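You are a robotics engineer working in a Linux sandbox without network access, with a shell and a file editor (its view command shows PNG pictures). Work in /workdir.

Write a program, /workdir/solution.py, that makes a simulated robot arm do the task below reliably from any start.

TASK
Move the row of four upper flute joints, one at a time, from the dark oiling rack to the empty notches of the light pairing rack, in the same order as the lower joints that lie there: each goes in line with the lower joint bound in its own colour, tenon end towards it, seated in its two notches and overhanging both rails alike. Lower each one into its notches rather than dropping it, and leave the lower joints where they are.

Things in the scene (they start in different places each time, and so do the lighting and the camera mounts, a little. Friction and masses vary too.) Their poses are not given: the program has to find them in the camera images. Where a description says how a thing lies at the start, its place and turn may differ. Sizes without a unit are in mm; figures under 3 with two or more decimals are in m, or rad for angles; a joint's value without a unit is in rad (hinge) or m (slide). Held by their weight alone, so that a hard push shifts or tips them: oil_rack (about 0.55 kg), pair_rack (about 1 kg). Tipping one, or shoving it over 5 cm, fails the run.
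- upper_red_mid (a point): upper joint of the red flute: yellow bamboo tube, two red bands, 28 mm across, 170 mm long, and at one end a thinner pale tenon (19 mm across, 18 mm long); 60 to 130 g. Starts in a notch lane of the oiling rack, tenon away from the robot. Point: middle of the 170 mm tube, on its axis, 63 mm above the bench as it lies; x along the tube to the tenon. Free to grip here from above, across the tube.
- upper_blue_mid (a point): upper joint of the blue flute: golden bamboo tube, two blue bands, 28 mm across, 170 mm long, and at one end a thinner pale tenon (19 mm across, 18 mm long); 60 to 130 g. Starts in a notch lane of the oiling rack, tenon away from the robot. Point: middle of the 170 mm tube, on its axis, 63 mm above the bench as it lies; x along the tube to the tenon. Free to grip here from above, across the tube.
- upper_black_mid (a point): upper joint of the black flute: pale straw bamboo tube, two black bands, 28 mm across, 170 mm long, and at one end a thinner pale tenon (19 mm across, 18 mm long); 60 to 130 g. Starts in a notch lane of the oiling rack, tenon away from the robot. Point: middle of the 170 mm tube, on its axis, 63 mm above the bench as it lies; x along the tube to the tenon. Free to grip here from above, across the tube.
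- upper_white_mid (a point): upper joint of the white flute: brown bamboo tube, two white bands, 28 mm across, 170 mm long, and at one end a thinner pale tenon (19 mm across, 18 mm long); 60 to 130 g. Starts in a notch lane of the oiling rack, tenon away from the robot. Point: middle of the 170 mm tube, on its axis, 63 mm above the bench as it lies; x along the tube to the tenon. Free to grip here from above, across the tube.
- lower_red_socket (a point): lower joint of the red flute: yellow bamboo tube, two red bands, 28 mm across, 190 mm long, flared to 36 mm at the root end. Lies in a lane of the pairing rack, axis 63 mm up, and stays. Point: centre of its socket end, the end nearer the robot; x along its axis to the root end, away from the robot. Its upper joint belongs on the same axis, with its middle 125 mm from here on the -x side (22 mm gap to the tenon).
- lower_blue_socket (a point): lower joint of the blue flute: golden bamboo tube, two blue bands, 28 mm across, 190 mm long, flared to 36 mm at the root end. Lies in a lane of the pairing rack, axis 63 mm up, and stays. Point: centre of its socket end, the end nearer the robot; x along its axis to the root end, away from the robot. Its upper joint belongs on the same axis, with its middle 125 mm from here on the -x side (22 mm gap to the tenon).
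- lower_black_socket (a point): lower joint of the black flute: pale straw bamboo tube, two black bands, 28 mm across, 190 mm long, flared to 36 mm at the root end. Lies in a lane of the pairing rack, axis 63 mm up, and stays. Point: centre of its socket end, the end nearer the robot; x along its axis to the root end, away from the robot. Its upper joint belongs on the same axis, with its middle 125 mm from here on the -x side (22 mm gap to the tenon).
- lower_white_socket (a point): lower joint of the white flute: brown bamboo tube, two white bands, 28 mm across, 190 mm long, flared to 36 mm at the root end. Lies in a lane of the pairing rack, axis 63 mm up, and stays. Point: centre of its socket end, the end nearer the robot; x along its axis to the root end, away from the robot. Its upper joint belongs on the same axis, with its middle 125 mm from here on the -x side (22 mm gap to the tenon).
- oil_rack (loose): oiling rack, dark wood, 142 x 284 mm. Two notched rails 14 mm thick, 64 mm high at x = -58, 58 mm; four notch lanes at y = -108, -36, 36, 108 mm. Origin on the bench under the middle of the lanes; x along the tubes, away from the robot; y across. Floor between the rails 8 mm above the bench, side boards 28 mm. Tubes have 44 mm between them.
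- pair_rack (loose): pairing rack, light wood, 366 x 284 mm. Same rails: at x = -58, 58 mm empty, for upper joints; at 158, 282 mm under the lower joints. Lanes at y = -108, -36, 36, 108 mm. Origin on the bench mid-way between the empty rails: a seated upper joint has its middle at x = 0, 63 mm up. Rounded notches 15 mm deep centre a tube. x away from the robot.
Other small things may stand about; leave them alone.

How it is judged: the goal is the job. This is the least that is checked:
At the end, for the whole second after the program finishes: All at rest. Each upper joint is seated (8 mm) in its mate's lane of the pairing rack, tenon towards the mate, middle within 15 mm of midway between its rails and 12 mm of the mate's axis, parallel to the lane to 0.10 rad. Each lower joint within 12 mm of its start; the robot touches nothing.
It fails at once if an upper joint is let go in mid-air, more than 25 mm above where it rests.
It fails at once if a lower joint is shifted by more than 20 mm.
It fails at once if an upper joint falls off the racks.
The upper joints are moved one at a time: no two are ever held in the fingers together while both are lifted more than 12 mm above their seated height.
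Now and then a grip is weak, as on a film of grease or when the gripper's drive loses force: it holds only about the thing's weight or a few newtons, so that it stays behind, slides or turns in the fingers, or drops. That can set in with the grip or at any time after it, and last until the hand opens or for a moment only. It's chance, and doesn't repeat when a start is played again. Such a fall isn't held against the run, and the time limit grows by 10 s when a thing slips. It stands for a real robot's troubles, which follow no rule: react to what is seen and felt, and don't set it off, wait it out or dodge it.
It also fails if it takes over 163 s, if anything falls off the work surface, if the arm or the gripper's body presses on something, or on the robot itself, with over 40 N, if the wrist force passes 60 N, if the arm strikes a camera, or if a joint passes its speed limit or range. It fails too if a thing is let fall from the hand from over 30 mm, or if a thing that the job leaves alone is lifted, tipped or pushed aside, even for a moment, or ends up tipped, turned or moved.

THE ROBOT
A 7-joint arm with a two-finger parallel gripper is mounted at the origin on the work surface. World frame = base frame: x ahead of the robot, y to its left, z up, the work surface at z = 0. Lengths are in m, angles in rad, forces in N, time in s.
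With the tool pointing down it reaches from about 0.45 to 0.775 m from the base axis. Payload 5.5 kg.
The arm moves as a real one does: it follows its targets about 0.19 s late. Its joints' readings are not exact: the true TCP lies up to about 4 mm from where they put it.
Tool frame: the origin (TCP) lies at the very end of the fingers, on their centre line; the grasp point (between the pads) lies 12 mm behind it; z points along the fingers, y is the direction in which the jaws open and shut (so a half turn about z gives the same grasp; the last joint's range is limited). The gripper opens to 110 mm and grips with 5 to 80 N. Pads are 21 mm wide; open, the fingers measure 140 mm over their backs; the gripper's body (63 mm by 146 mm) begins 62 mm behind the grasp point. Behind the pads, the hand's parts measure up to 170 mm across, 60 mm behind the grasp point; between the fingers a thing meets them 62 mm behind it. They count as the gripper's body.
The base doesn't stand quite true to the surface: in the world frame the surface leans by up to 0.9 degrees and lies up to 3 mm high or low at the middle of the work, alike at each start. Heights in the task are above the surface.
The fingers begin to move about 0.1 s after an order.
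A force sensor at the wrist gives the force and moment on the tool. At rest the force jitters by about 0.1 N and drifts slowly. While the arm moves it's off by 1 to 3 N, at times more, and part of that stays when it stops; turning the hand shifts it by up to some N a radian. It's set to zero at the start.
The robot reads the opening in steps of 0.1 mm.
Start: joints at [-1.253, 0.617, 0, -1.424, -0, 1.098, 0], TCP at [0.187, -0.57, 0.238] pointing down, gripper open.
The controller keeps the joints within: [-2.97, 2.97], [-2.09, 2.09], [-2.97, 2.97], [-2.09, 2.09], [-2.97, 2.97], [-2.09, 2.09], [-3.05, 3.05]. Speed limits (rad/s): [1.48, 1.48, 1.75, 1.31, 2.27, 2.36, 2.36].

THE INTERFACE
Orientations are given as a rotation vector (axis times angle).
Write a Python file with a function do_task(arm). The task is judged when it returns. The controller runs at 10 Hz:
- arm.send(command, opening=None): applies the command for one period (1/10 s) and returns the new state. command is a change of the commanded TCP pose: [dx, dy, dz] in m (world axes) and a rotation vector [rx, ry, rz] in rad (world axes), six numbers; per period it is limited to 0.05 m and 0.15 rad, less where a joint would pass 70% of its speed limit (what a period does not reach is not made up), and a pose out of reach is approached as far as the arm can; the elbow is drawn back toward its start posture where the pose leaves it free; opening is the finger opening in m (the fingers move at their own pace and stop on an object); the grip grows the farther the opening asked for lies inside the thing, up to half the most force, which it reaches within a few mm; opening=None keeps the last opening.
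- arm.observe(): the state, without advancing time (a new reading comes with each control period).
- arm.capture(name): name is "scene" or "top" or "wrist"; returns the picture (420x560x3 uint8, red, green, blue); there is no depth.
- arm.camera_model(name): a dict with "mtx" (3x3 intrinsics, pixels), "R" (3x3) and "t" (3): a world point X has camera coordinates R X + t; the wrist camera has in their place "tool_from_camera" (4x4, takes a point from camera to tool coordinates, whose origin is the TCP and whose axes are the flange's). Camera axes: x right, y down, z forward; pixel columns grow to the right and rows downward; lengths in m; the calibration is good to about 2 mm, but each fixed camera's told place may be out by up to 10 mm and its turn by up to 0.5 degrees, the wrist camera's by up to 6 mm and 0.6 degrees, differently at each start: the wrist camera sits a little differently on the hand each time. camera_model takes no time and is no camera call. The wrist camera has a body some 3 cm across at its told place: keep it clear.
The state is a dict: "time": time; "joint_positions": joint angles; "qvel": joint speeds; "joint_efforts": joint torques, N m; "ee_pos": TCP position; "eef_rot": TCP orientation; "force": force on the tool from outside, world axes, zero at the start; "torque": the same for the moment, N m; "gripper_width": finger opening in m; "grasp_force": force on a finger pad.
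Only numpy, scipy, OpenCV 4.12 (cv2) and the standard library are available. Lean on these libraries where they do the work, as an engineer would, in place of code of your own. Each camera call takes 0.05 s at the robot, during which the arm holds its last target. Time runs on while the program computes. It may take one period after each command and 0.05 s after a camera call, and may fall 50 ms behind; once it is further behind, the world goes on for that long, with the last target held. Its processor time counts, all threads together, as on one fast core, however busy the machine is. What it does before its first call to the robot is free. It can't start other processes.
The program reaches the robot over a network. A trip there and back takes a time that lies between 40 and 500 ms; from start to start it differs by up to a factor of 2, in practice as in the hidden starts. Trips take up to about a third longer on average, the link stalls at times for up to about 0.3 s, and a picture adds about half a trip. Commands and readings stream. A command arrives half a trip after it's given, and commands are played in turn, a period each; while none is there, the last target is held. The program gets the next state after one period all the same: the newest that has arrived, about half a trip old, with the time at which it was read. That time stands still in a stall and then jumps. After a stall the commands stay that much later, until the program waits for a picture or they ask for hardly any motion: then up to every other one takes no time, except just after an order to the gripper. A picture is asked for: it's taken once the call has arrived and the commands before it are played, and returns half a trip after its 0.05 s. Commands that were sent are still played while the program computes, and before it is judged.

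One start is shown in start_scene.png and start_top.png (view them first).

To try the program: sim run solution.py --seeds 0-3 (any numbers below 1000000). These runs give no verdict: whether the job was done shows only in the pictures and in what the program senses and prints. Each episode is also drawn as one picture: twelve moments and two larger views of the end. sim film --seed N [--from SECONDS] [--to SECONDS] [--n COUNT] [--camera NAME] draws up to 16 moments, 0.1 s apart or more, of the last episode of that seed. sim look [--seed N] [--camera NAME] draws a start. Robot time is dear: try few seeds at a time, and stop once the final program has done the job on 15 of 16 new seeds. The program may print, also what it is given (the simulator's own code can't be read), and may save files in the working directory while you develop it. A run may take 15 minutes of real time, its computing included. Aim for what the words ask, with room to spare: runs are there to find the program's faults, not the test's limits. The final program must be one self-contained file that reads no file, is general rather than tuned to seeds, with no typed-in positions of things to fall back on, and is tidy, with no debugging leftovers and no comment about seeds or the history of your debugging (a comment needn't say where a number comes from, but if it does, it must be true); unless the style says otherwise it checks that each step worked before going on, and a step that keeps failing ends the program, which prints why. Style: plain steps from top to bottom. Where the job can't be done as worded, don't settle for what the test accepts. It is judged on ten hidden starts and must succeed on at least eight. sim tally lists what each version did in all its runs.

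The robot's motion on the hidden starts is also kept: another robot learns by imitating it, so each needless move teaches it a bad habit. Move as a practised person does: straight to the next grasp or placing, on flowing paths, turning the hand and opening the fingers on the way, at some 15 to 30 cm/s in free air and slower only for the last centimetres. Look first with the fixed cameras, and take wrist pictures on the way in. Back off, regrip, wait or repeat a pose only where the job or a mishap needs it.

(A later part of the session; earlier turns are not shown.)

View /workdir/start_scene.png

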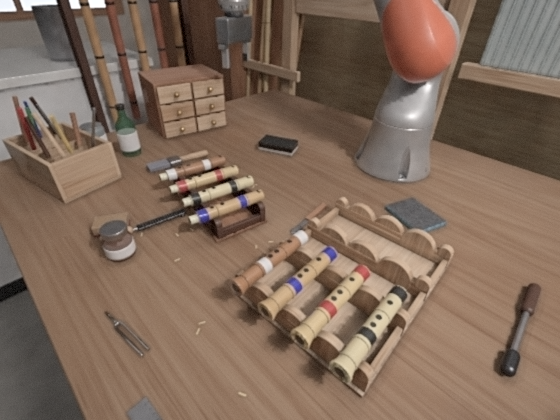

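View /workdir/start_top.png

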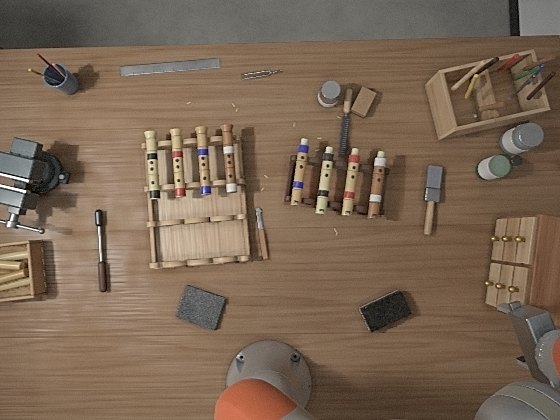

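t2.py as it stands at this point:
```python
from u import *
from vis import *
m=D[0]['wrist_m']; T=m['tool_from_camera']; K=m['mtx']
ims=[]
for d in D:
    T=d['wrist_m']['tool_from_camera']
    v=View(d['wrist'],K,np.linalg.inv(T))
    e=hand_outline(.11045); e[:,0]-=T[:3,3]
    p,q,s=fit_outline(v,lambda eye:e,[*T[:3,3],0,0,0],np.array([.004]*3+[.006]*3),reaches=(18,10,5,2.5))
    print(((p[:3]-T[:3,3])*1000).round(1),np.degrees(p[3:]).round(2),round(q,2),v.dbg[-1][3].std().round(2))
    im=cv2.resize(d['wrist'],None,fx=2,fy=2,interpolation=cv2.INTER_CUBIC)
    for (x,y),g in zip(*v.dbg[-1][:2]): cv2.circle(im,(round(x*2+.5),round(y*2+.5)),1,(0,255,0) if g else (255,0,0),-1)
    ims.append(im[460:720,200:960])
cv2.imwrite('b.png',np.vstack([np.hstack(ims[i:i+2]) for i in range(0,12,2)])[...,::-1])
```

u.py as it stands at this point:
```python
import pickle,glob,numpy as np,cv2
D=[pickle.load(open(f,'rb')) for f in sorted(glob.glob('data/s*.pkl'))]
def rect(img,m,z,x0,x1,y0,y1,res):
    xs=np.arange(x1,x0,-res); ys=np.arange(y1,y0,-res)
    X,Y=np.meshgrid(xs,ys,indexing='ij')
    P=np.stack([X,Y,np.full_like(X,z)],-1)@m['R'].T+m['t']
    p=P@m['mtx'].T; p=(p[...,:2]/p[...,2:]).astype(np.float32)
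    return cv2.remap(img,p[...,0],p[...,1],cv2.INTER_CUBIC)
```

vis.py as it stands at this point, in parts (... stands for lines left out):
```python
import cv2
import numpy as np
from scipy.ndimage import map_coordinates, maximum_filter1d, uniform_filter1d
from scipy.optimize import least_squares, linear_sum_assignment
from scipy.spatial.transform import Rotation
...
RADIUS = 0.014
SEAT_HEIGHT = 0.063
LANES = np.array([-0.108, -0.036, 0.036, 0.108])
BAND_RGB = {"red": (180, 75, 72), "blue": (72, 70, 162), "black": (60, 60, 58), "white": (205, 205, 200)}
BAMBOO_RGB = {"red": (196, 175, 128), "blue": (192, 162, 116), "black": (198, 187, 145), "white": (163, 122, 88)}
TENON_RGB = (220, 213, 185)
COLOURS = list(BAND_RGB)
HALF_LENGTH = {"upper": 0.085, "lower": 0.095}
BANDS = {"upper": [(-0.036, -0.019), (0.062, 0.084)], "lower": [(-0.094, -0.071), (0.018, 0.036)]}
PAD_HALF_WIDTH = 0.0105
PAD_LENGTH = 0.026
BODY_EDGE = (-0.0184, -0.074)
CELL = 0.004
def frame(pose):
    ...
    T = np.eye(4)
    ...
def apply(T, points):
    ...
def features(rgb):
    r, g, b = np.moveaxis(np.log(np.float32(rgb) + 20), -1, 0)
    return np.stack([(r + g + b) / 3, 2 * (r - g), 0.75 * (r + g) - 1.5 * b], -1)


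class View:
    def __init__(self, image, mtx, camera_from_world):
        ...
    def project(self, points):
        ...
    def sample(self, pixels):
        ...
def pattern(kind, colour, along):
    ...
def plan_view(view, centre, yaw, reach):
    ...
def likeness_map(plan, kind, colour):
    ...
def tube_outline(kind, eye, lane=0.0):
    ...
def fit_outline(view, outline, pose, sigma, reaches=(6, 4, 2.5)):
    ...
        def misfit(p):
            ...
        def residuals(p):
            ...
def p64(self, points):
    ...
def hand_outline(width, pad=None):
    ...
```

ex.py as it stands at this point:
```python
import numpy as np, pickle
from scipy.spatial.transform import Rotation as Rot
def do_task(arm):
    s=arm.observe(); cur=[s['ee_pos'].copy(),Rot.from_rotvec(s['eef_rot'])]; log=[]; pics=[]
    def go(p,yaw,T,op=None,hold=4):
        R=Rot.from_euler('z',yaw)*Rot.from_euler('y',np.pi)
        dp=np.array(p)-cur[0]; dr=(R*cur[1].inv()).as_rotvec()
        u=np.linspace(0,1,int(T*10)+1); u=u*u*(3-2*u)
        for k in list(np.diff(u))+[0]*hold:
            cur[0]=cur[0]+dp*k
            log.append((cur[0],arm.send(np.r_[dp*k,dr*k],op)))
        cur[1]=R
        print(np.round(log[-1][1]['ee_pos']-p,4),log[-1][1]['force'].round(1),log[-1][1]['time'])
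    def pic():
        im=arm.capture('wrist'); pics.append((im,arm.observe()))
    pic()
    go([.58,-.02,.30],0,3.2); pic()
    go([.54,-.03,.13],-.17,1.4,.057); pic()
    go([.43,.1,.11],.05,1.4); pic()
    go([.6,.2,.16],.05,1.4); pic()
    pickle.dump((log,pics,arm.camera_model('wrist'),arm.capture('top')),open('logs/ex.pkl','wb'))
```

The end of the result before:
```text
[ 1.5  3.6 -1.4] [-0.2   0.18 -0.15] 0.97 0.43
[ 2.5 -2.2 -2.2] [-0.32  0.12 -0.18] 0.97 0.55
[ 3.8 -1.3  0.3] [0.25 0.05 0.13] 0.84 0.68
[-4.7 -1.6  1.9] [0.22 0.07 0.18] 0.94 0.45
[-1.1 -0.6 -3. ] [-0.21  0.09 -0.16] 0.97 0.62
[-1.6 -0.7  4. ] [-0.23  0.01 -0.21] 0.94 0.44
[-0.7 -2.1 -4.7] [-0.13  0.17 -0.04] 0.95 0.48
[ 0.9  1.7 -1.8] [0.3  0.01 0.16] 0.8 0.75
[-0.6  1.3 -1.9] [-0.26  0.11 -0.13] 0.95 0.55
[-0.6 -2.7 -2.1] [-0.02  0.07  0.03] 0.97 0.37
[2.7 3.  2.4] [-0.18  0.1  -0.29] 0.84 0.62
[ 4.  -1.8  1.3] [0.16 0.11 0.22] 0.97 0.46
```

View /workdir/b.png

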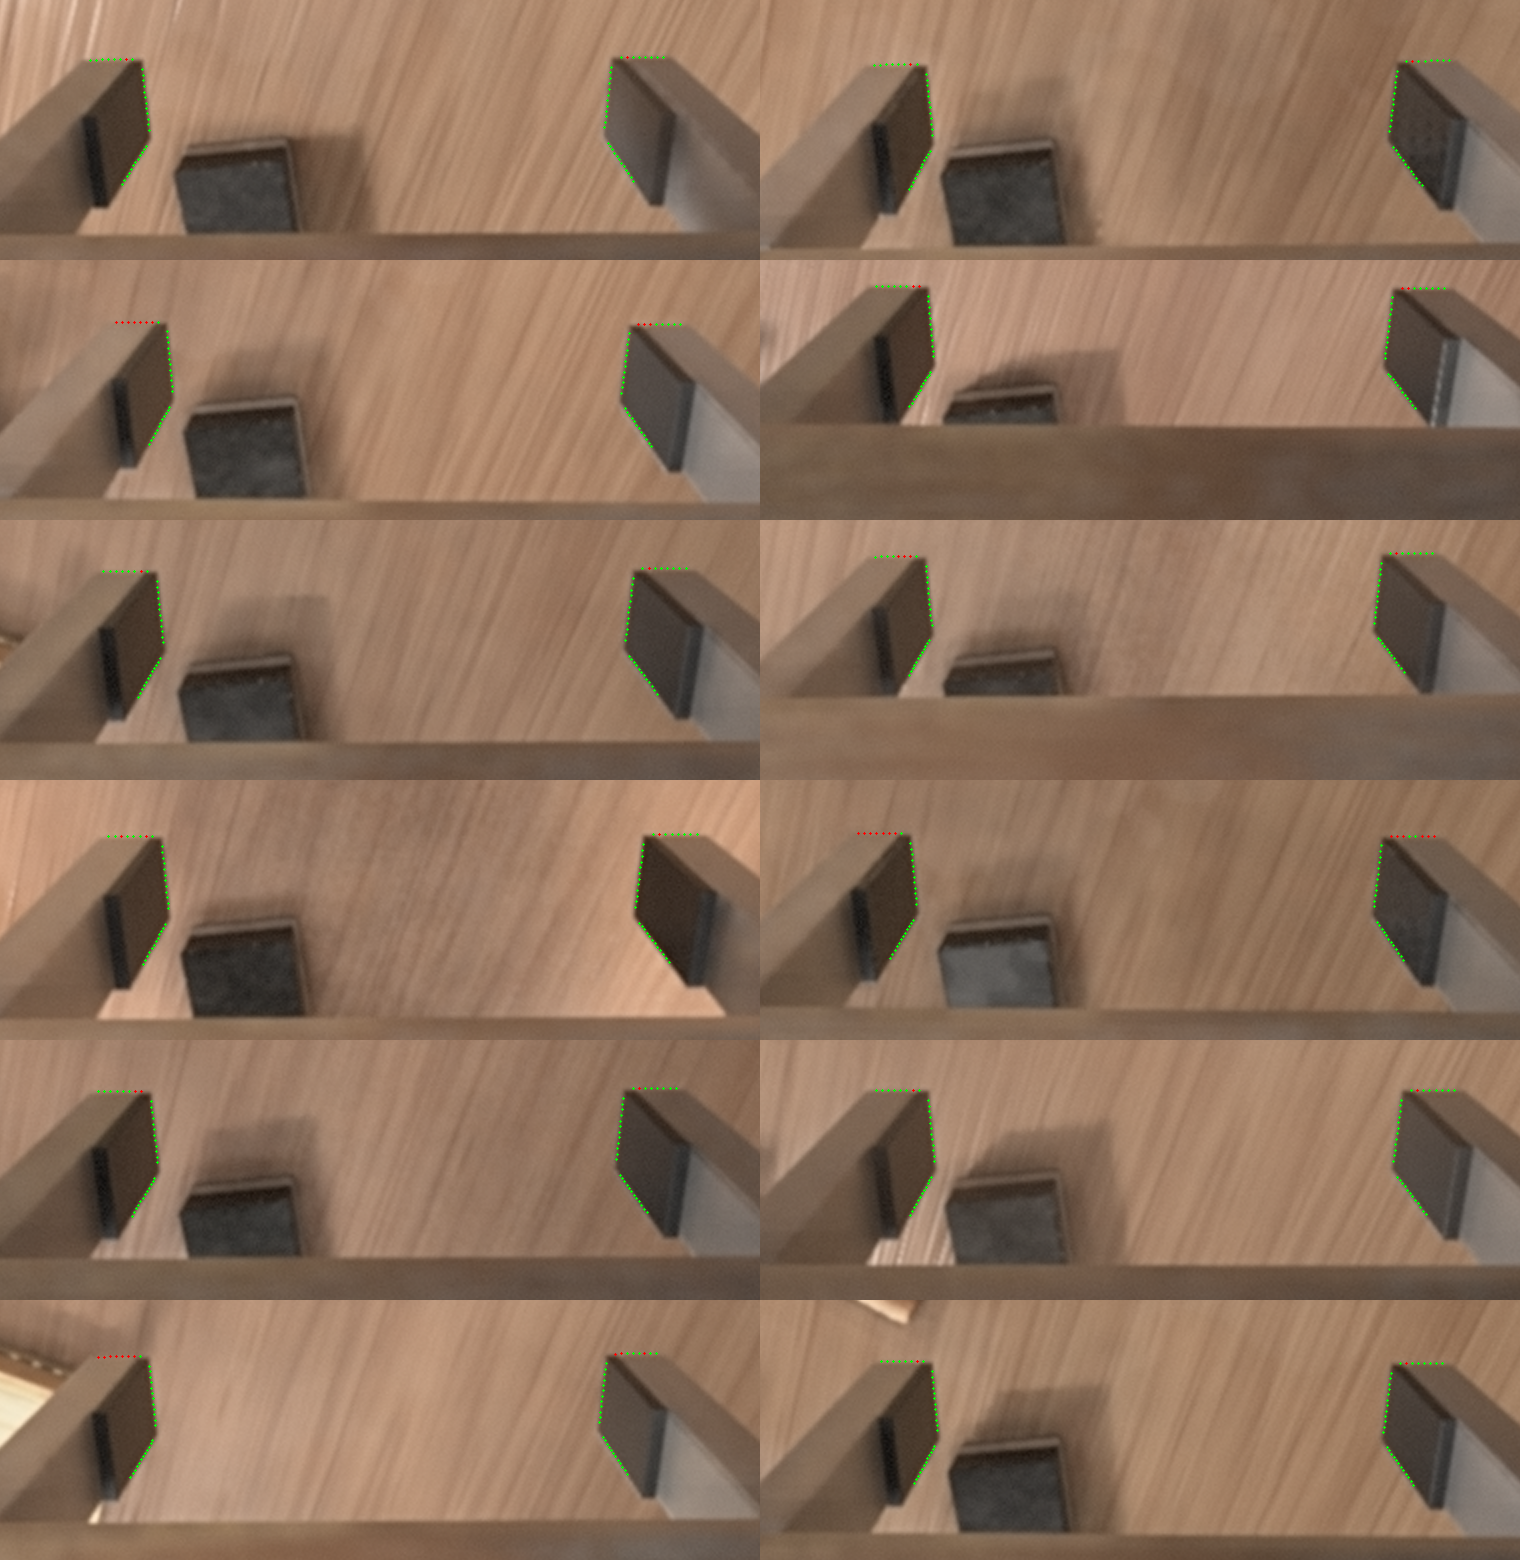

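```bash
cd /workdir; python - <<'E'
s=open('vis.py').read()
s=s.replace("np.log(np.float32(rgb) + 20)","np.float32(rgb) / 128")
s+='''

def calibrate(image, model, width):
    told = model["tool_from_camera"]
    view = View(image, model["mtx"], np.linalg.inv(told))
    edges = hand_outline(width); edges[:, 0] -= told[:3, 3]
    pose, q, s = fit_outline(view, lambda eye: edges, [*told[:3, 3], 0, 0, 0], np.repeat([.004, .006], 3), (18, 10, 5, 2.5))
    shift = np.eye(4); shift[:3, 3] = -told[:3, 3]
    return np.linalg.inv(frame(pose) @ shift) @ told


def wrist_view(image, mtx, mount, state):
    T = np.eye(4); T[:3, :3] = Rotation.from_rotvec(state["eef_rot"]).as_matrix(); T[:3, 3] = state["ee_pos"]
    view = View(image, mtx, np.linalg.inv(T @ mount))
    w = state["gripper_width"] / 2
    for side in (-1, 1):
        box = [(x, side * y, z) for x in (-0.012, 0.012) for y in (w - 0.001, w + 0.016) for z in (0.001, -0.075)]
        cv2.fillConvexPoly(view.clear, cv2.convexHull(np.int32(view.project(apply(T, box)))), 0)
    view.clear[int(view.project(apply(T, [-0.021, 0, -0.074]))[1]):] = 0
    return view


def fixed_view(image, m):
    T = np.eye(4); T[:3, :3] = m['R']; T[:3, 3] = m['t']
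    return View(image, m['mtx'], T)

def search(view, kind, colour, centre, yaws, reach):
    best = (-1, None)
    for yaw in yaws:
        plan, points = plan_view(view, centre, yaw, reach)
        _, score, _, (i, j) = cv2.minMaxLoc(likeness_map(plan, kind, colour))
        if score > best[0]:
            best = score, np.array([*points[j, i], yaw, 0])
    return best

def draw(v):
    im=cv2.resize(v.image,None,fx=2,fy=2,interpolation=cv2.INTER_CUBIC)
    for d in getattr(v,'dbg',[]):
        for (x,y),g,s in zip(d[0],d[1],d[4]): cv2.circle(im,(round(x*2+.5),round(y*2+.5)),1,(0,255,0) if g else (255,0,0) if s else (0,0,0),-1)
    return im
'''
open('vis.py','w').write(s)
E
python t2.py; cat > t3.py <<'E'
from u import *
from vis import *
import time
np.set_printoptions(suppress=True,linewidth=200)
log,pics,m,top=pickle.load(open('logs/ex.pkl','rb'))
M=calibrate(pics[0][0],m,pics[0][1]['gripper_width'])
G={('upper','red'):(.585,-.215,.4),('upper','blue'):(.52,-.10,.4),('upper','white'):(.48,-.03,.4),('upper','black'):(.545,-.165,.4),
('lower','red'):(.63,.30,.03),('lower','blue'):(.64,.16,.03),('lower','black'):(.64,.23,.03),('lower','white'):(.63,.37,.03)}
out=[]
for k in (1,2,4):
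    v=wrist_view(pics[k][0],m['mtx'],M,pics[k][1])
    for (kind,c),g in G.items():
        t=time.time()
        sc,p=search(v,kind,c,[*g[:2],.063],g[2]+np.arange(-2,3)*.04,.03)
        if sc<.6: print(kind,c,sc); continue
        p,q,s=fit_outline(v,lambda e:tube_outline(kind,e),p,np.array([.01,.01,.01,.1,.05]))
        e=v.dbg[-1][3]
        print(k,kind,c,round(sc,2),(p*1000).round(1),round(q,2),round(s,2),round(time.time()-t,3),np.median(e[-36:].reshape(4,9),1).round(1),np.median(e[:-36].reshape(-1,2),0).round(1))
    out.append(draw(v))
cv2.imwrite('a.png',np.vstack([o[:700] for o in out])[...,::-1])
E
python t3.py
```

View /workdir/a.png

```text
[ 1.8  3.7 -1.2] [-0.23  0.13 -0.13] 0.97 0.36
[ 2.5 -2.1 -1.9] [-0.31  0.16 -0.14] 0.97 0.34
[ 3.9 -1.3  0.4] [0.28 0.09 0.12] 0.91 0.48
[-4.4 -1.9  2.1] [ 0.24 -0.    0.09] 0.98 0.3
[-0.9 -0.6 -2.8] [-0.16  0.07 -0.13] 0.97 0.53
[-1.5 -0.5  4.3] [-0.24  0.07 -0.17] 0.97 0.37
[-0.2 -1.9 -4.5] [-0.2   0.09 -0.02] 0.98 0.31
[ 0.9  1.6 -1.6] [0.32 0.1  0.14] 0.88 0.57
[-0.4  1.5 -1.7] [-0.3   0.1  -0.07] 0.97 0.39
[-0.3 -2.8 -1.9] [0.   0.05 0.01] 0.98 0.3
[2.9 2.9 2.6] [-0.16  0.07 -0.29] 0.86 0.65
[ 4.2 -1.9  1.7] [0.12 0.15 0.18] 0.97 0.38
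1 upper red 0.87 [ 583.2 -226.2   63.   435.5   -7.6] 0.99 1.0 0.011 [ 0.  -0.2 -0.2  0.5] [-0.1 -0. ]
1 upper blue 0.9 [515.8 -98.6  66.1 439.5 -29.6] 0.97 1.0 0.011 [ 0.1  0.  -0.5  0.6] [-0.1  0.1]
1 upper white 0.83 [480.5 -37.4  73.2 432.9 -47.2] 0.82 1.0 0.011 [ 0.2 -1.1  0.2  0. ] [ 0.1 -0.5]
1 upper black 0.72 [ 537.3 -167.5   66.2  447.5  -45.5] 0.9 0.87 0.011 [-0.2  0.2 -1.1  0.5] [-0.2  0.1]
1 lower red 0.75 [621.7 305.1  60.7  27.4 -41.5] 0.66 0.69 0.015 [-0.3  0.3 -0.1  0.3] [1.4 0.1]
1 lower blue 0.89 [629.6 158.   60.7  32.7 -51. ] 0.91 1.0 0.01 [-0.3  0.1 -0.1  0.2] [-0.2  0.5]
1 lower black 0.81 [625.6 232.3  60.2  30.4 -40.8] 0.8 1.0 0.01 [-0.5  0.5 -0.3  0.2] [-0.  1.]
lower white 0.19514450430870056
upper red 0.4638434946537018
2 upper blue 0.78 [ 514.4 -100.2   63.   439.1    2.6] 0.87 0.74 0.012 [-0.1 -0.1 -0.5  0.4] [-0.   0.1]
2 upper white 0.73 [481.1 -38.   69.3 421.4 -83. ] 0.8 0.76 0.011 [ 1.  -0.  -0.   0.1] [-0. -0.]
2 upper black 0.72 [ 535.6 -170.4   61.7  429.4    7.5] 0.82 0.92 0.011 [ 0.  -0.3 -0.8  0.7] [-0.   0.2]
lower red 0.0
2 lower blue 0.66 [629.8 160.8  61.2  59.5  -9. ] 0.8 0.36 0.014 [-0.3  0.2 -1.  -1.8] [1.7 0.8]
lower black 0.018996715545654297
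lower white 0.0
upper red 0.0
upper blue 0.0
upper white 0.5593875050544739
upper black 0.0
4 lower red 0.75 [622.6 298.2  69.6  30.8 -60. ] 0.87 0.93 0.011 [-0.4  0.1 -0.2  0.3] [-0.   0.6]
4 lower blue 0.78 [630.1 153.3  66.   62.1 -53.5] 0.88 0.86 0.011 [ 0.3 -0.3 -0.3  0.2] [-0.1  0.3]
4 lower black 0.79 [625.9 225.7  66.1  50.  -46.8] 0.89 1.0 0.01 [-0.2  0.3 -0.  -0. ] [-0.   0.3]
4 lower white 0.78 [618.7 370.5  70.8  16.  -51.5] 0.74 1.0 0.011 [ 0.3 -0.3  0.4 -0. ] [-0.   0.3]
```

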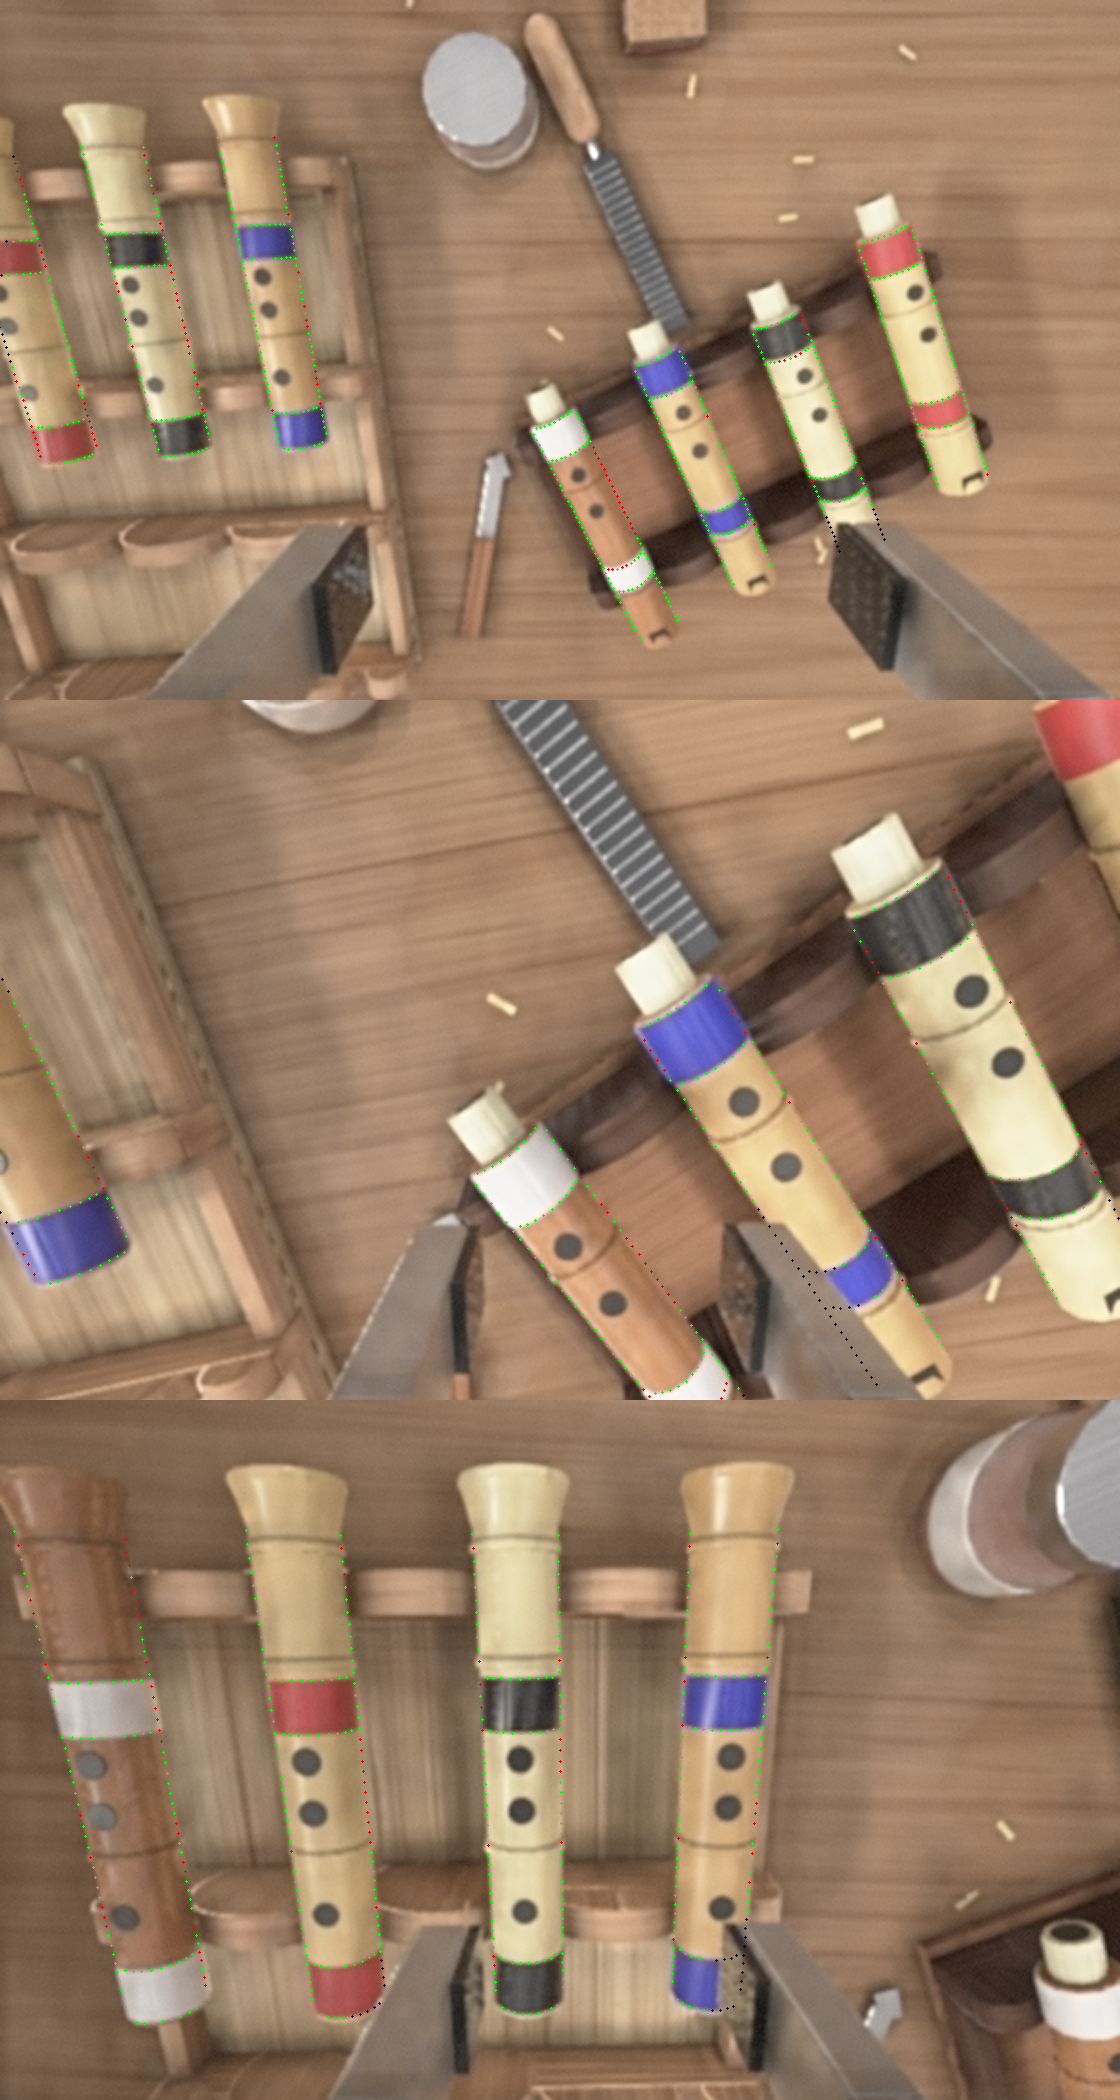

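```bash
cd /workdir; cat vis.py > ex.py; cat >> ex.py <<'E'
import pickle
Rot=Rotation
def do_task(arm):
    s=arm.observe(); cur=[s['ee_pos'].copy(),Rot.from_rotvec(s['eef_rot'])]; log=[]; pics=[]
    def go(p,yaw,T,op=None,hold=4):
        R=Rot.from_euler('z',yaw)*Rot.from_euler('y',np.pi)
        dp=np.array(p)-cur[0]; dr=(R*cur[1].inv()).as_rotvec()
        u=np.linspace(0,1,int(T*10)+1); u=u*u*(3-2*u)
        for k in list(np.diff(u))+[0]*hold:
            cur[0]=cur[0]+dp*k
            log.append((cur[0],arm.send(np.r_[dp*k,dr*k],op)))
        cur[1]=R; s=log[-1][1]
        print(np.round(p,4),np.round(s['ee_pos']-p,4),s['force'].round(1),s['torque'].round(2),op,round(s['gripper_width'],4),round(s['grasp_force'],1))
    def pic():
        im=arm.capture('wrist'); pics.append((im,arm.observe()))
    pic()
    go([.56,.1,.30],0,3.2); pic()
    go([.60,.26,.22],0,1.4); pic()
    go([.52,-.13,.22],.43,2.4,.057); pic()
    go([.5145,-.100,.13],.435,1); pic()
    P=np.array([.5145,-.100,.05])
    go(P,.435,1); pic()
    for op in (.029,.0275,.027,.026,.025,.024,.02): go(P,.435,.1,op,6)
    pic()
    for d in (1,2,3): go(P-[0,0,d/1000],.435,.1,None,5); 
    go(P,.435,.1,None,5)
    go(P,.435,.1,.0265,5)
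    for d in (1,2,3,4,6):
        go(P-[0,0,d/1000],.435,.1,None,5)
        if log[-1][1]['force'][2]>35: break
    go(P+[0,0,.05],.435,1); pic()
    pickle.dump((log,pics,arm.camera_model('wrist'),None),open('logs/ex2.pkl','wb'))
E
sim run ex.py --seeds 0; python - <<'E'
import pickle,numpy as np,cv2
log,pics,m,top=pickle.load(open('logs/ex2.pkl','rb'))
cv2.imwrite('a.png',np.vstack([np.hstack([p[0] for p in pics[i:i+3]]) for i in (2,5)])[...,::-1])
E
```

View /workdir/a.png

```text
seed 0: stopped at 18.98 s: the force at the wrist passed 60 N (18.98 s)
  peaks (forces smoothed over 0.04 s; joint_speed as a share of its limit): {'wrist_N': 60.04, 'joint_speed': 0.4}
  printed:
    [0.56 0.1  0.3 ] [-0.0005 -0.0009 -0.0001] [-3.8 -1.8  0. ] [-0.04  0.12 -0.02] None 0.1105 0.0
    [0.6  0.26 0.22] [-0.0003 -0.001   0.0005] [-3.8 -1.5 -0.3] [-0.04  0.11 -0.02] None 0.1105 0.0
    [ 0.52 -0.13  0.22] [0.0002 0.0009 0.    ] [-4.6 -3.4  0.2] [-0.11  0.16 -0.06] 0.057 0.057 0.0
    [ 0.5145 -0.1     0.13  ] [ 0.     -0.0003  0.0011] [-4.5 -3.3 -0. ] [-0.1   0.15 -0.05] None 0.057 0.0
    [ 0.5145 -0.1     0.05  ] [-0.      0.      0.0009] [-4.4 -2.8 -0.1] [-0.11  0.15 -0.04] None 0.057 0.0
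    [ 0.5145 -0.1     0.05  ] [-0. -0. -0.] [-4.4 -3.   0.1] [-0.11  0.12 -0.06] 0.029 0.029 0.0
    [ 0.5145 -0.1     0.05  ] [ 0.0001 -0.0001  0.    ] [-4.  -4.3  0.9] [-0.35  0.07 -0.03] 0.0275 0.0278 10.0
    [ 0.5145 -0.1     0.05  ] [ 0.0001 -0.0001  0.    ] [-4.  -4.2  0.9] [-0.34  0.1  -0.03] 0.027 0.0276 22.8
    [ 0.5145 -0.1     0.05  ] [ 0.0001 -0.0001  0.    ] [-4.  -4.1  0.9] [-0.34  0.1  -0.03] 0.026 0.0273 40.0
    [ 0.5145 -0.1     0.05  ] [ 0.     -0.0001  0.    ] [-4.  -4.1  0.9] [-0.33  0.06 -0.02] 0.025 0.0273 40.0
    [ 0.5145 -0.1     0.05  ] [ 0.0001 -0.0001  0.    ] [-3.9 -4.1  0.9] [-0.32  0.11 -0.04] 0.024 0.0273 40.0
    [ 0.5145 -0.1     0.05  ] [ 0.0001 -0.0001  0.    ] [-4.  -4.1  0.8] [-0.31  0.1  -0.02] 0.02 0.0273 40.0
    [ 0.5145 -0.1     0.049 ] [ 0.0002 -0.0002  0.0005] [-9.4 -4.7 24.4] [-0.39  1.1   0.14] None 0.0273 40.0
    [ 0.5145 -0.1     0.048 ] [ 0.0003 -0.0002  0.0011] [-18.5  -2.7  57.8] [0.   2.8  0.11] None 0.0273 40.0
seed 0 drawn, picture: /workdir/pics/film_14_0.png
1 run
Traceback (most recent call last):
  File "<stdin>", line 2, in <module>
FileNotFoundError: [Errno 2] No such file or directory: 'logs/ex2.pkl'
```

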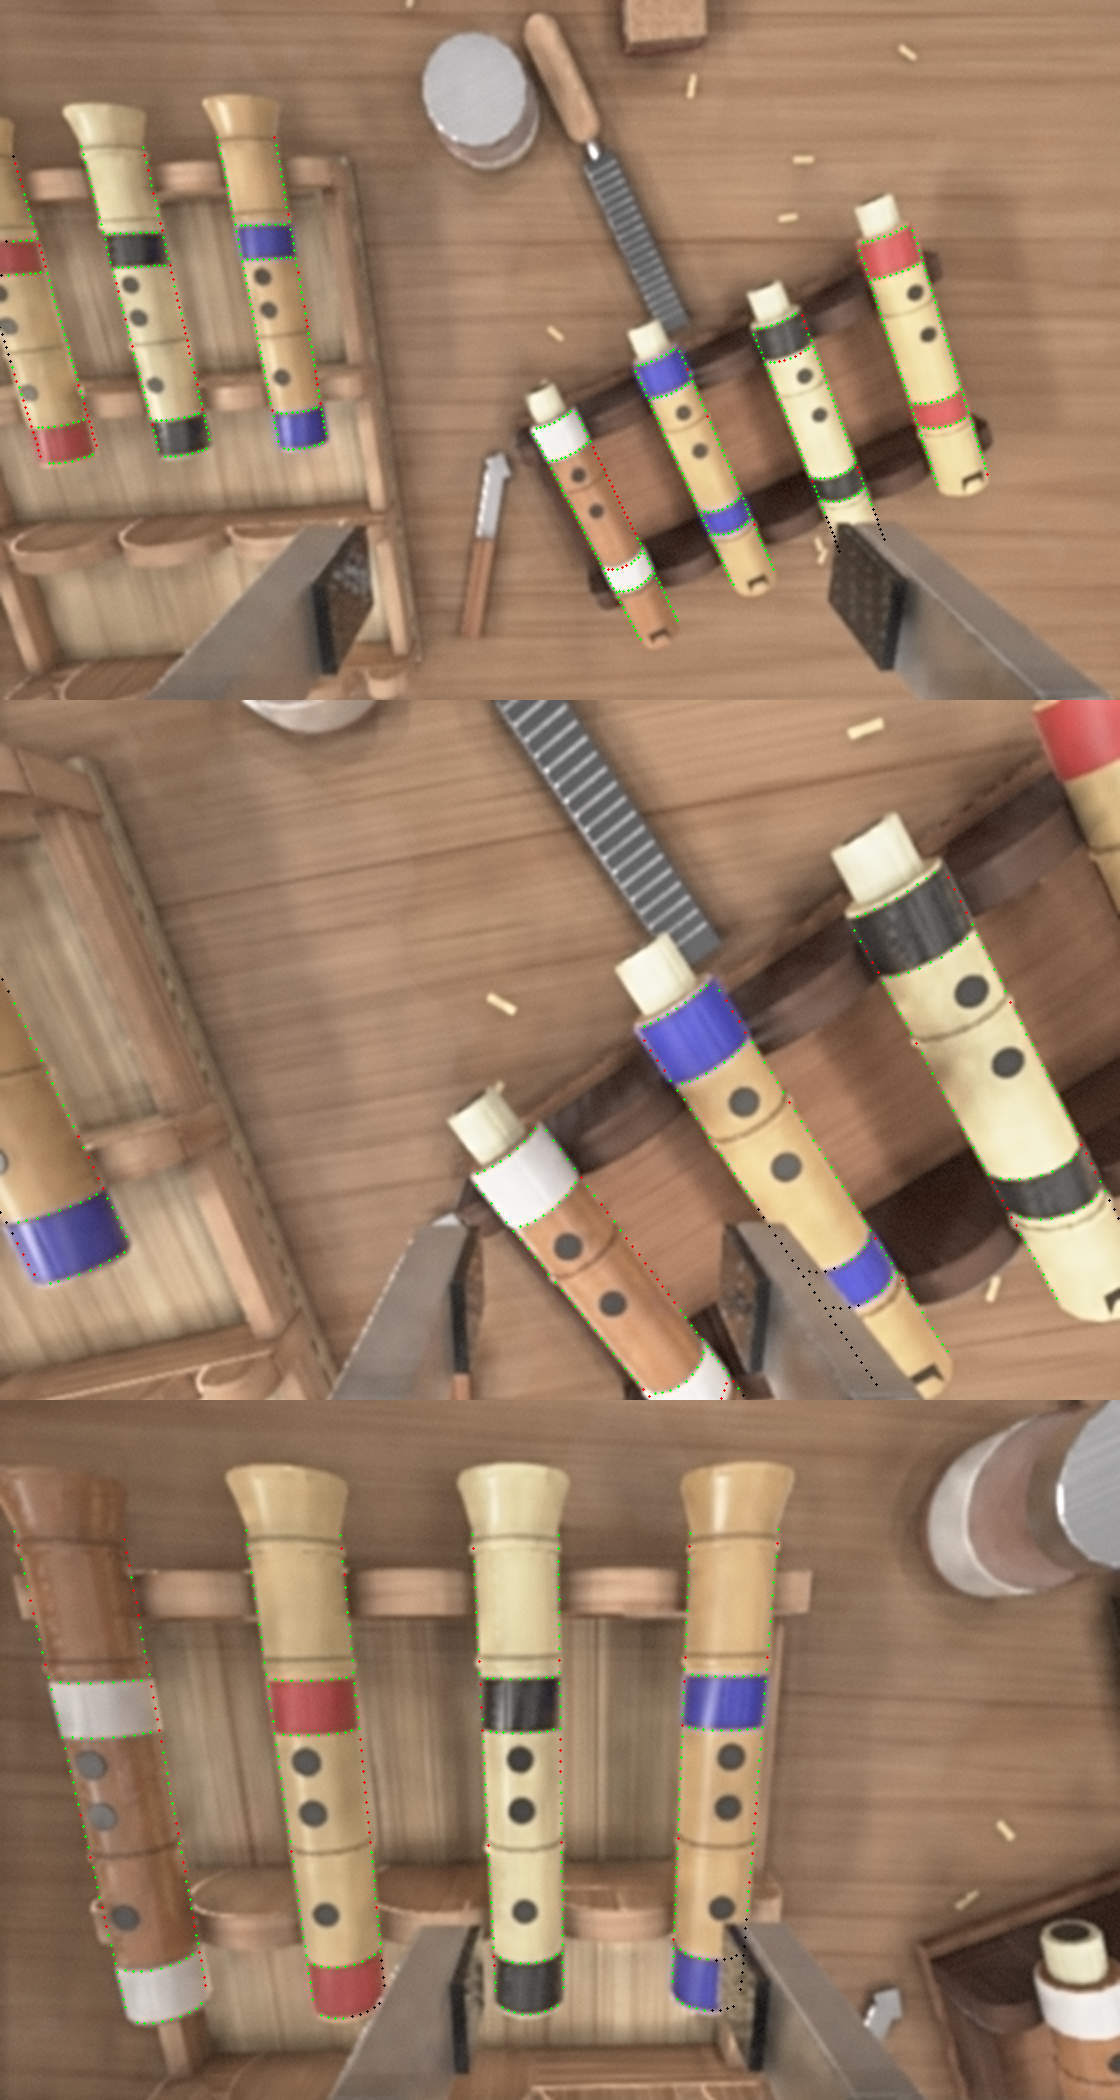

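```bash
cd /workdir; python - <<'E'
s=open('ex.py').read()
a=s.index("    for op in (.029"); b=s.index("    go(P+[0,0,.05]")
s=s[:a]+'''    go(P,.435,.1,.02,7); pic()
    for op in (.0275,.0276,.0277,.0278,.0279,.02765): go(P,.435,.1,op,5)
    for d in (.5,1,2,3,5):
        go(P-[0,0,d/1000],.435,.1,None,5)
        if log[-1][1]['force'][2]>28: break
'''+s[b:]
open('ex.py','w').write(s)
E
sim run ex.py --seeds 0; python - <<'E'
import pickle,numpy as np,cv2
log,pics,m,top=pickle.load(open('logs/ex2.pkl','rb'))
cv2.imwrite('a.png',np.vstack([np.hstack([p[0] for p in pics[i:i+3]]) for i in (2,5)])[...,::-1])
E
```

View /workdir/a.png

```text
seed 0: ran (23.23 s)
  peaks (forces smoothed over 0.04 s; joint_speed as a share of its limit): {'wrist_N': 13.03, 'joint_speed': 0.4}
  printed:
    [0.56 0.1  0.3 ] [-0.0005 -0.0009 -0.0001] [-3.8 -1.8  0. ] [-0.04  0.12 -0.02] None 0.1105 0.0
    [0.6  0.26 0.22] [-0.0003 -0.001   0.0005] [-3.8 -1.5 -0.3] [-0.04  0.11 -0.02] None 0.1105 0.0
    [ 0.52 -0.13  0.22] [0.0002 0.0009 0.    ] [-4.6 -3.4  0.2] [-0.11  0.16 -0.06] 0.057 0.057 0.0
    [ 0.5145 -0.1     0.13  ] [ 0.     -0.0003  0.0011] [-4.5 -3.3 -0. ] [-0.1   0.15 -0.05] None 0.057 0.0
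    [ 0.5145 -0.1     0.05  ] [-0.      0.      0.0009] [-4.4 -2.8 -0.1] [-0.11  0.15 -0.04] None 0.057 0.0
    [ 0.5145 -0.1     0.05  ] [ 0. -0.  0.] [-4.1 -3.7  0.5] [-0.21  0.11 -0.04] 0.02 0.0273 40.0
    [ 0.5145 -0.1     0.05  ] [ 0.     -0.0001 -0.    ] [-4.1 -3.8  0.5] [-0.23  0.11 -0.06] 0.0275 0.0278 10.1
    [ 0.5145 -0.1     0.05  ] [ 0. -0.  0.] [-4.1 -3.8  0.4] [-0.24  0.09 -0.04] 0.0276 0.0278 7.7
    [ 0.5145 -0.1     0.05  ] [ 0. -0.  0.] [-4.1 -3.9  0.4] [-0.24  0.08 -0.06] 0.0277 0.0279 5.5
    [ 0.5145 -0.1     0.05  ] [ 0.     -0.0001  0.    ] [-4.2 -3.8  0.6] [-0.24  0.11 -0.04] 0.0278 0.0279 3.4
    [ 0.5145 -0.1     0.05  ] [ 0. -0.  0.] [-4.2 -3.8  0.5] [-0.23  0.09 -0.05] 0.0279 0.028 1.6
    [ 0.5145 -0.1     0.05  ] [ 0. -0. -0.] [-4.2 -3.8  0.6] [-0.23  0.11 -0.05] 0.02765 0.0278 6.6
    [ 0.5145 -0.1     0.0495] [ 0.0001 -0.0001  0.0002] [-6.  -4.6  8.8] [-0.36  0.4   0.01] None 0.0278 6.7
    [ 0.5145 -0.1     0.049 ] [ 0.0002 -0.0001  0.0003] [-6.2 -4.1 11.8] [-0.27  0.47  0.01] None 0.0278 6.7
    [ 0.5145 -0.1     0.048 ] [ 0.0002 -0.0001  0.0004] [-5.4 -3.8 11.7] [-0.19  0.33  0.01] None 0.0278 6.7
    [ 0.5145 -0.1     0.047 ] [ 0.0003 -0.0001  0.0004] [-4.8 -3.6 11.7] [-0.17  0.22  0.01] None 0.0278 6.7
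    [ 0.5145 -0.1     0.045 ] [ 0.0003 -0.0001  0.0005] [-4.5 -3.2 12.4] [-0.14  0.17  0.01] None 0.0278 6.7
    [ 0.5145 -0.1     0.1   ] [ 0.      0.     -0.0012] [-4.7 -2.8 -0.7] [-0.1   0.14 -0.05] None 0.0278 6.6
seed 0 drawn, picture: /workdir/pics/film_15_0.png
1 run
```

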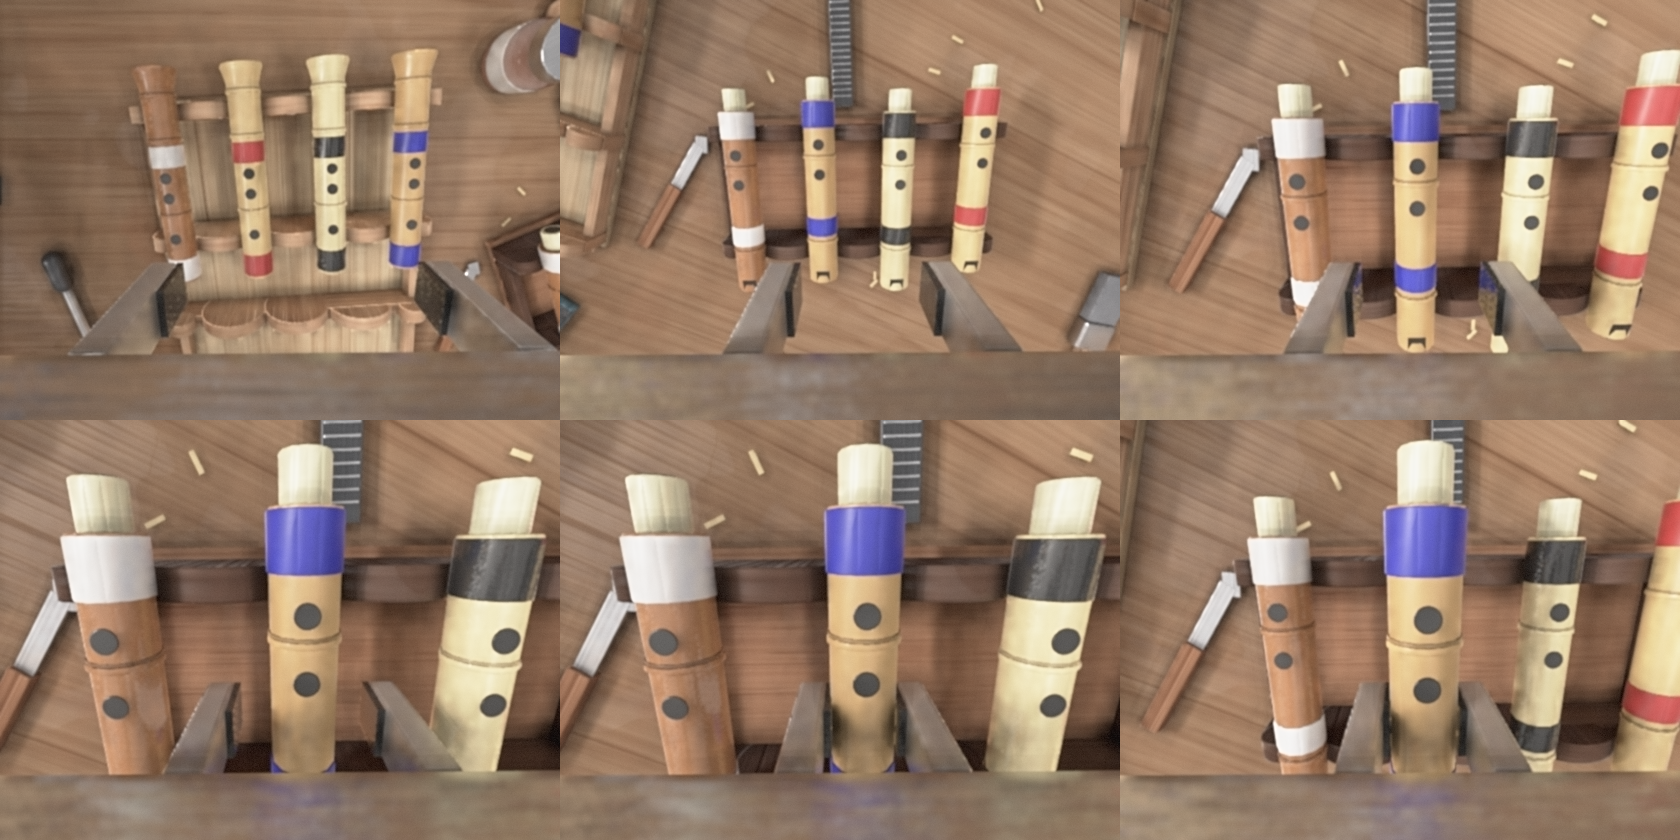

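```bash
cd /workdir; cat > t4.py <<'E'
from u import *
from vis import *
np.set_printoptions(suppress=True,linewidth=200)
_,p1,m,_=pickle.load(open('logs/ex.pkl','rb')); _,p2,m,_=pickle.load(open('logs/ex2.pkl','rb'))
M=calibrate(p1[0][0],m,p1[0][1]['gripper_width'])
order={'upper':['red','black','blue','white'],'lower':['blue','black','red','white']}
rack={'upper':[.526,-.134,.064,.433,0,0],'lower':[.624,.262,.067,.045,0,0]}
obs=[]
for k,(im,st) in enumerate(p1[1:]+p2[1:6]):
    v=wrist_view(im,m['mtx'],M,st)
    T=np.eye(4); T[:3,:3]=Rotation.from_rotvec(st['eef_rot']).as_matrix(); T[:3,3]=st['ee_pos']
    for kind in order:
      for i,c in enumerate(order[kind]):
        g=apply(frame(rack[kind]),[0,LANES[i],0])
        sc,p=search(v,kind,c,g,[rack[kind][3]],.024)
        if sc<.65: continue
        p,q,s=fit_outline(v,lambda e:tube_outline(kind,e),p,np.array([.01,.01,.004,.1,.02]),(7,5,4,3))
        if q<.6 or s<.5: continue
        d=v.dbg[-1]; ok=d[4]&(abs(d[3])<2)
        obs.append((k,T,kind,i,d[2],ok))
print(len(obs))
def res(x,free,pr=False):
    R={'upper':x[0:6],'lower':x[6:12]}; off={'upper':x[12:16],'lower':x[16:20]}; B={'upper':x[20:24],'lower':x[24:28]}
    rb,rt=x[28:30]; dM=x[30:36]; k1,f=x[36:38]; out=[]
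    for k,T,kind,i,tg,ok in obs:
        C=T@M@frame(dM); F=frame(R[kind])@frame([off[kind][i],LANES[i],0,0,0]); A=np.linalg.inv(C)@F
        e=tube_outline(kind,np.linalg.inv(A)[:3,3]); P=e[:,0].copy()
        inb=np.zeros(len(P),bool)
        for a,b in BANDS[kind]: inb|=(P[:,0]>=a-1e-9)&(P[:,0]<=b+1e-9)
        P[:,1:]*=np.where(inb,rb,rt)[:,None]/RADIUS; P[-36:,0]=np.repeat(B[kind],9)
        def pj(P):
            c=apply(A,P); n=c[:,:2]/c[:,2:]; n=n*(1+k1*(n*n).sum(1,keepdims=True))
            return n*m['mtx'][0,0]*(1+f)+m['mtx'][:2,2]
        px=pj(P); t=pj(P+.001*e[:,1])-px; n=t[:,::-1]*[1,-1]/np.linalg.norm(t,axis=1,keepdims=True)
        out.append(((px-tg)*n).sum(1)[ok])
        if pr: print(k,kind,i,out[-1].std().round(2),end='; ')
    out+= [[off['upper'].sum()*1e4,off['lower'].sum()*1e4,(B['upper'][3]-.0845)*1e4,(B['lower'][0]+.0945)*1e4],dM[:3]/.001,dM[3:]/.005,[k1/free,f/free]]
    return np.concatenate(out)
x0=np.r_[rack['upper'],rack['lower'],.004,-.006,0,.002,np.zeros(4),np.ravel(BANDS['upper']),np.ravel(BANDS['lower']),.014,.014,np.zeros(8)]
x0[12:16]=[.012,-.006,.004,-.006]
for free in (1e-5,1):
    r=least_squares(res,x0,args=(free,),loss='soft_l1',f_scale=.5,x_scale='jac'); x=r.x*1000
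    print(r.cost); res(r.x,free,True); print()
    for a,b in ((0,6),(6,12),(12,20),(20,28),(28,30),(30,36),(36,38)): print(x[a:b].round(2))
E
python t4.py
```

```text
33
402.9834304558511
0 upper 0 0.4; 0 upper 1 0.57; 0 upper 2 0.43; 0 upper 3 0.56; 0 lower 0 0.46; 0 lower 1 0.68; 0 lower 2 0.73; 1 upper 1 0.63; 1 upper 2 0.53; 1 upper 3 0.8; 2 upper 3 0.82; 3 lower 0 0.62; 3 lower 1 0.67; 3 lower 2 0.51; 3 lower 3 0.73; 4 upper 1 0.58; 4 upper 2 0.5; 4 upper 3 0.58; 4 lower 0 0.45; 4 lower 1 0.65; 4 lower 2 0.54; 4 lower 3 0.81; 5 lower 0 0.51; 5 lower 1 0.6; 5 lower 2 0.46; 6 upper 0 0.43; 6 upper 1 0.55; 6 upper 2 0.38; 6 upper 3 0.63; 7 upper 0 0.47; 7 upper 2 0.5; 7 upper 3 0.69; 8 upper 2 0.81; 
[ 527.33 -134.73   63.42  435.34  -11.17   10.75]
[629.54 260.65  69.87  50.26  -7.31  17.71]
[10.58 -7.67  2.75 -5.67 -0.03  0.02  0.08 -0.08]
[-35.68 -18.14  62.91  84.5  -94.5  -73.09  13.15  30.68]
[14.3  14.05]
[ 0.67 -0.23 -0.06  3.18  1.55  0.84]
[-0.  0.]
397.3174590838784
0 upper 0 0.39; 0 upper 1 0.57; 0 upper 2 0.42; 0 upper 3 0.54; 0 lower 0 0.46; 0 lower 1 0.68; 0 lower 2 0.71; 1 upper 1 0.64; 1 upper 2 0.54; 1 upper 3 0.78; 2 upper 3 0.79; 3 lower 0 0.63; 3 lower 1 0.69; 3 lower 2 0.51; 3 lower 3 0.71; 4 upper 1 0.59; 4 upper 2 0.5; 4 upper 3 0.57; 4 lower 0 0.45; 4 lower 1 0.65; 4 lower 2 0.55; 4 lower 3 0.8; 5 lower 0 0.51; 5 lower 1 0.61; 5 lower 2 0.47; 6 upper 0 0.44; 6 upper 1 0.55; 6 upper 2 0.38; 6 upper 3 0.6; 7 upper 0 0.47; 7 upper 2 0.51; 7 upper 3 0.69; 8 upper 2 0.81; 
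[ 527.36 -134.84   63.41  435.66  -11.64   10.27]
[629.52 260.53  69.79  50.43  -8.87  19.71]
[10.59 -7.71  2.76 -5.64 -0.1  -0.01  0.11 -0.  ]
[-35.63 -18.08  62.92  84.5  -94.5  -73.08  13.16  30.69]
[14.33 14.06]
[ 0.7  -0.24 -0.06  3.09  1.83  0.88]
[-3.78  1.8 ]
```

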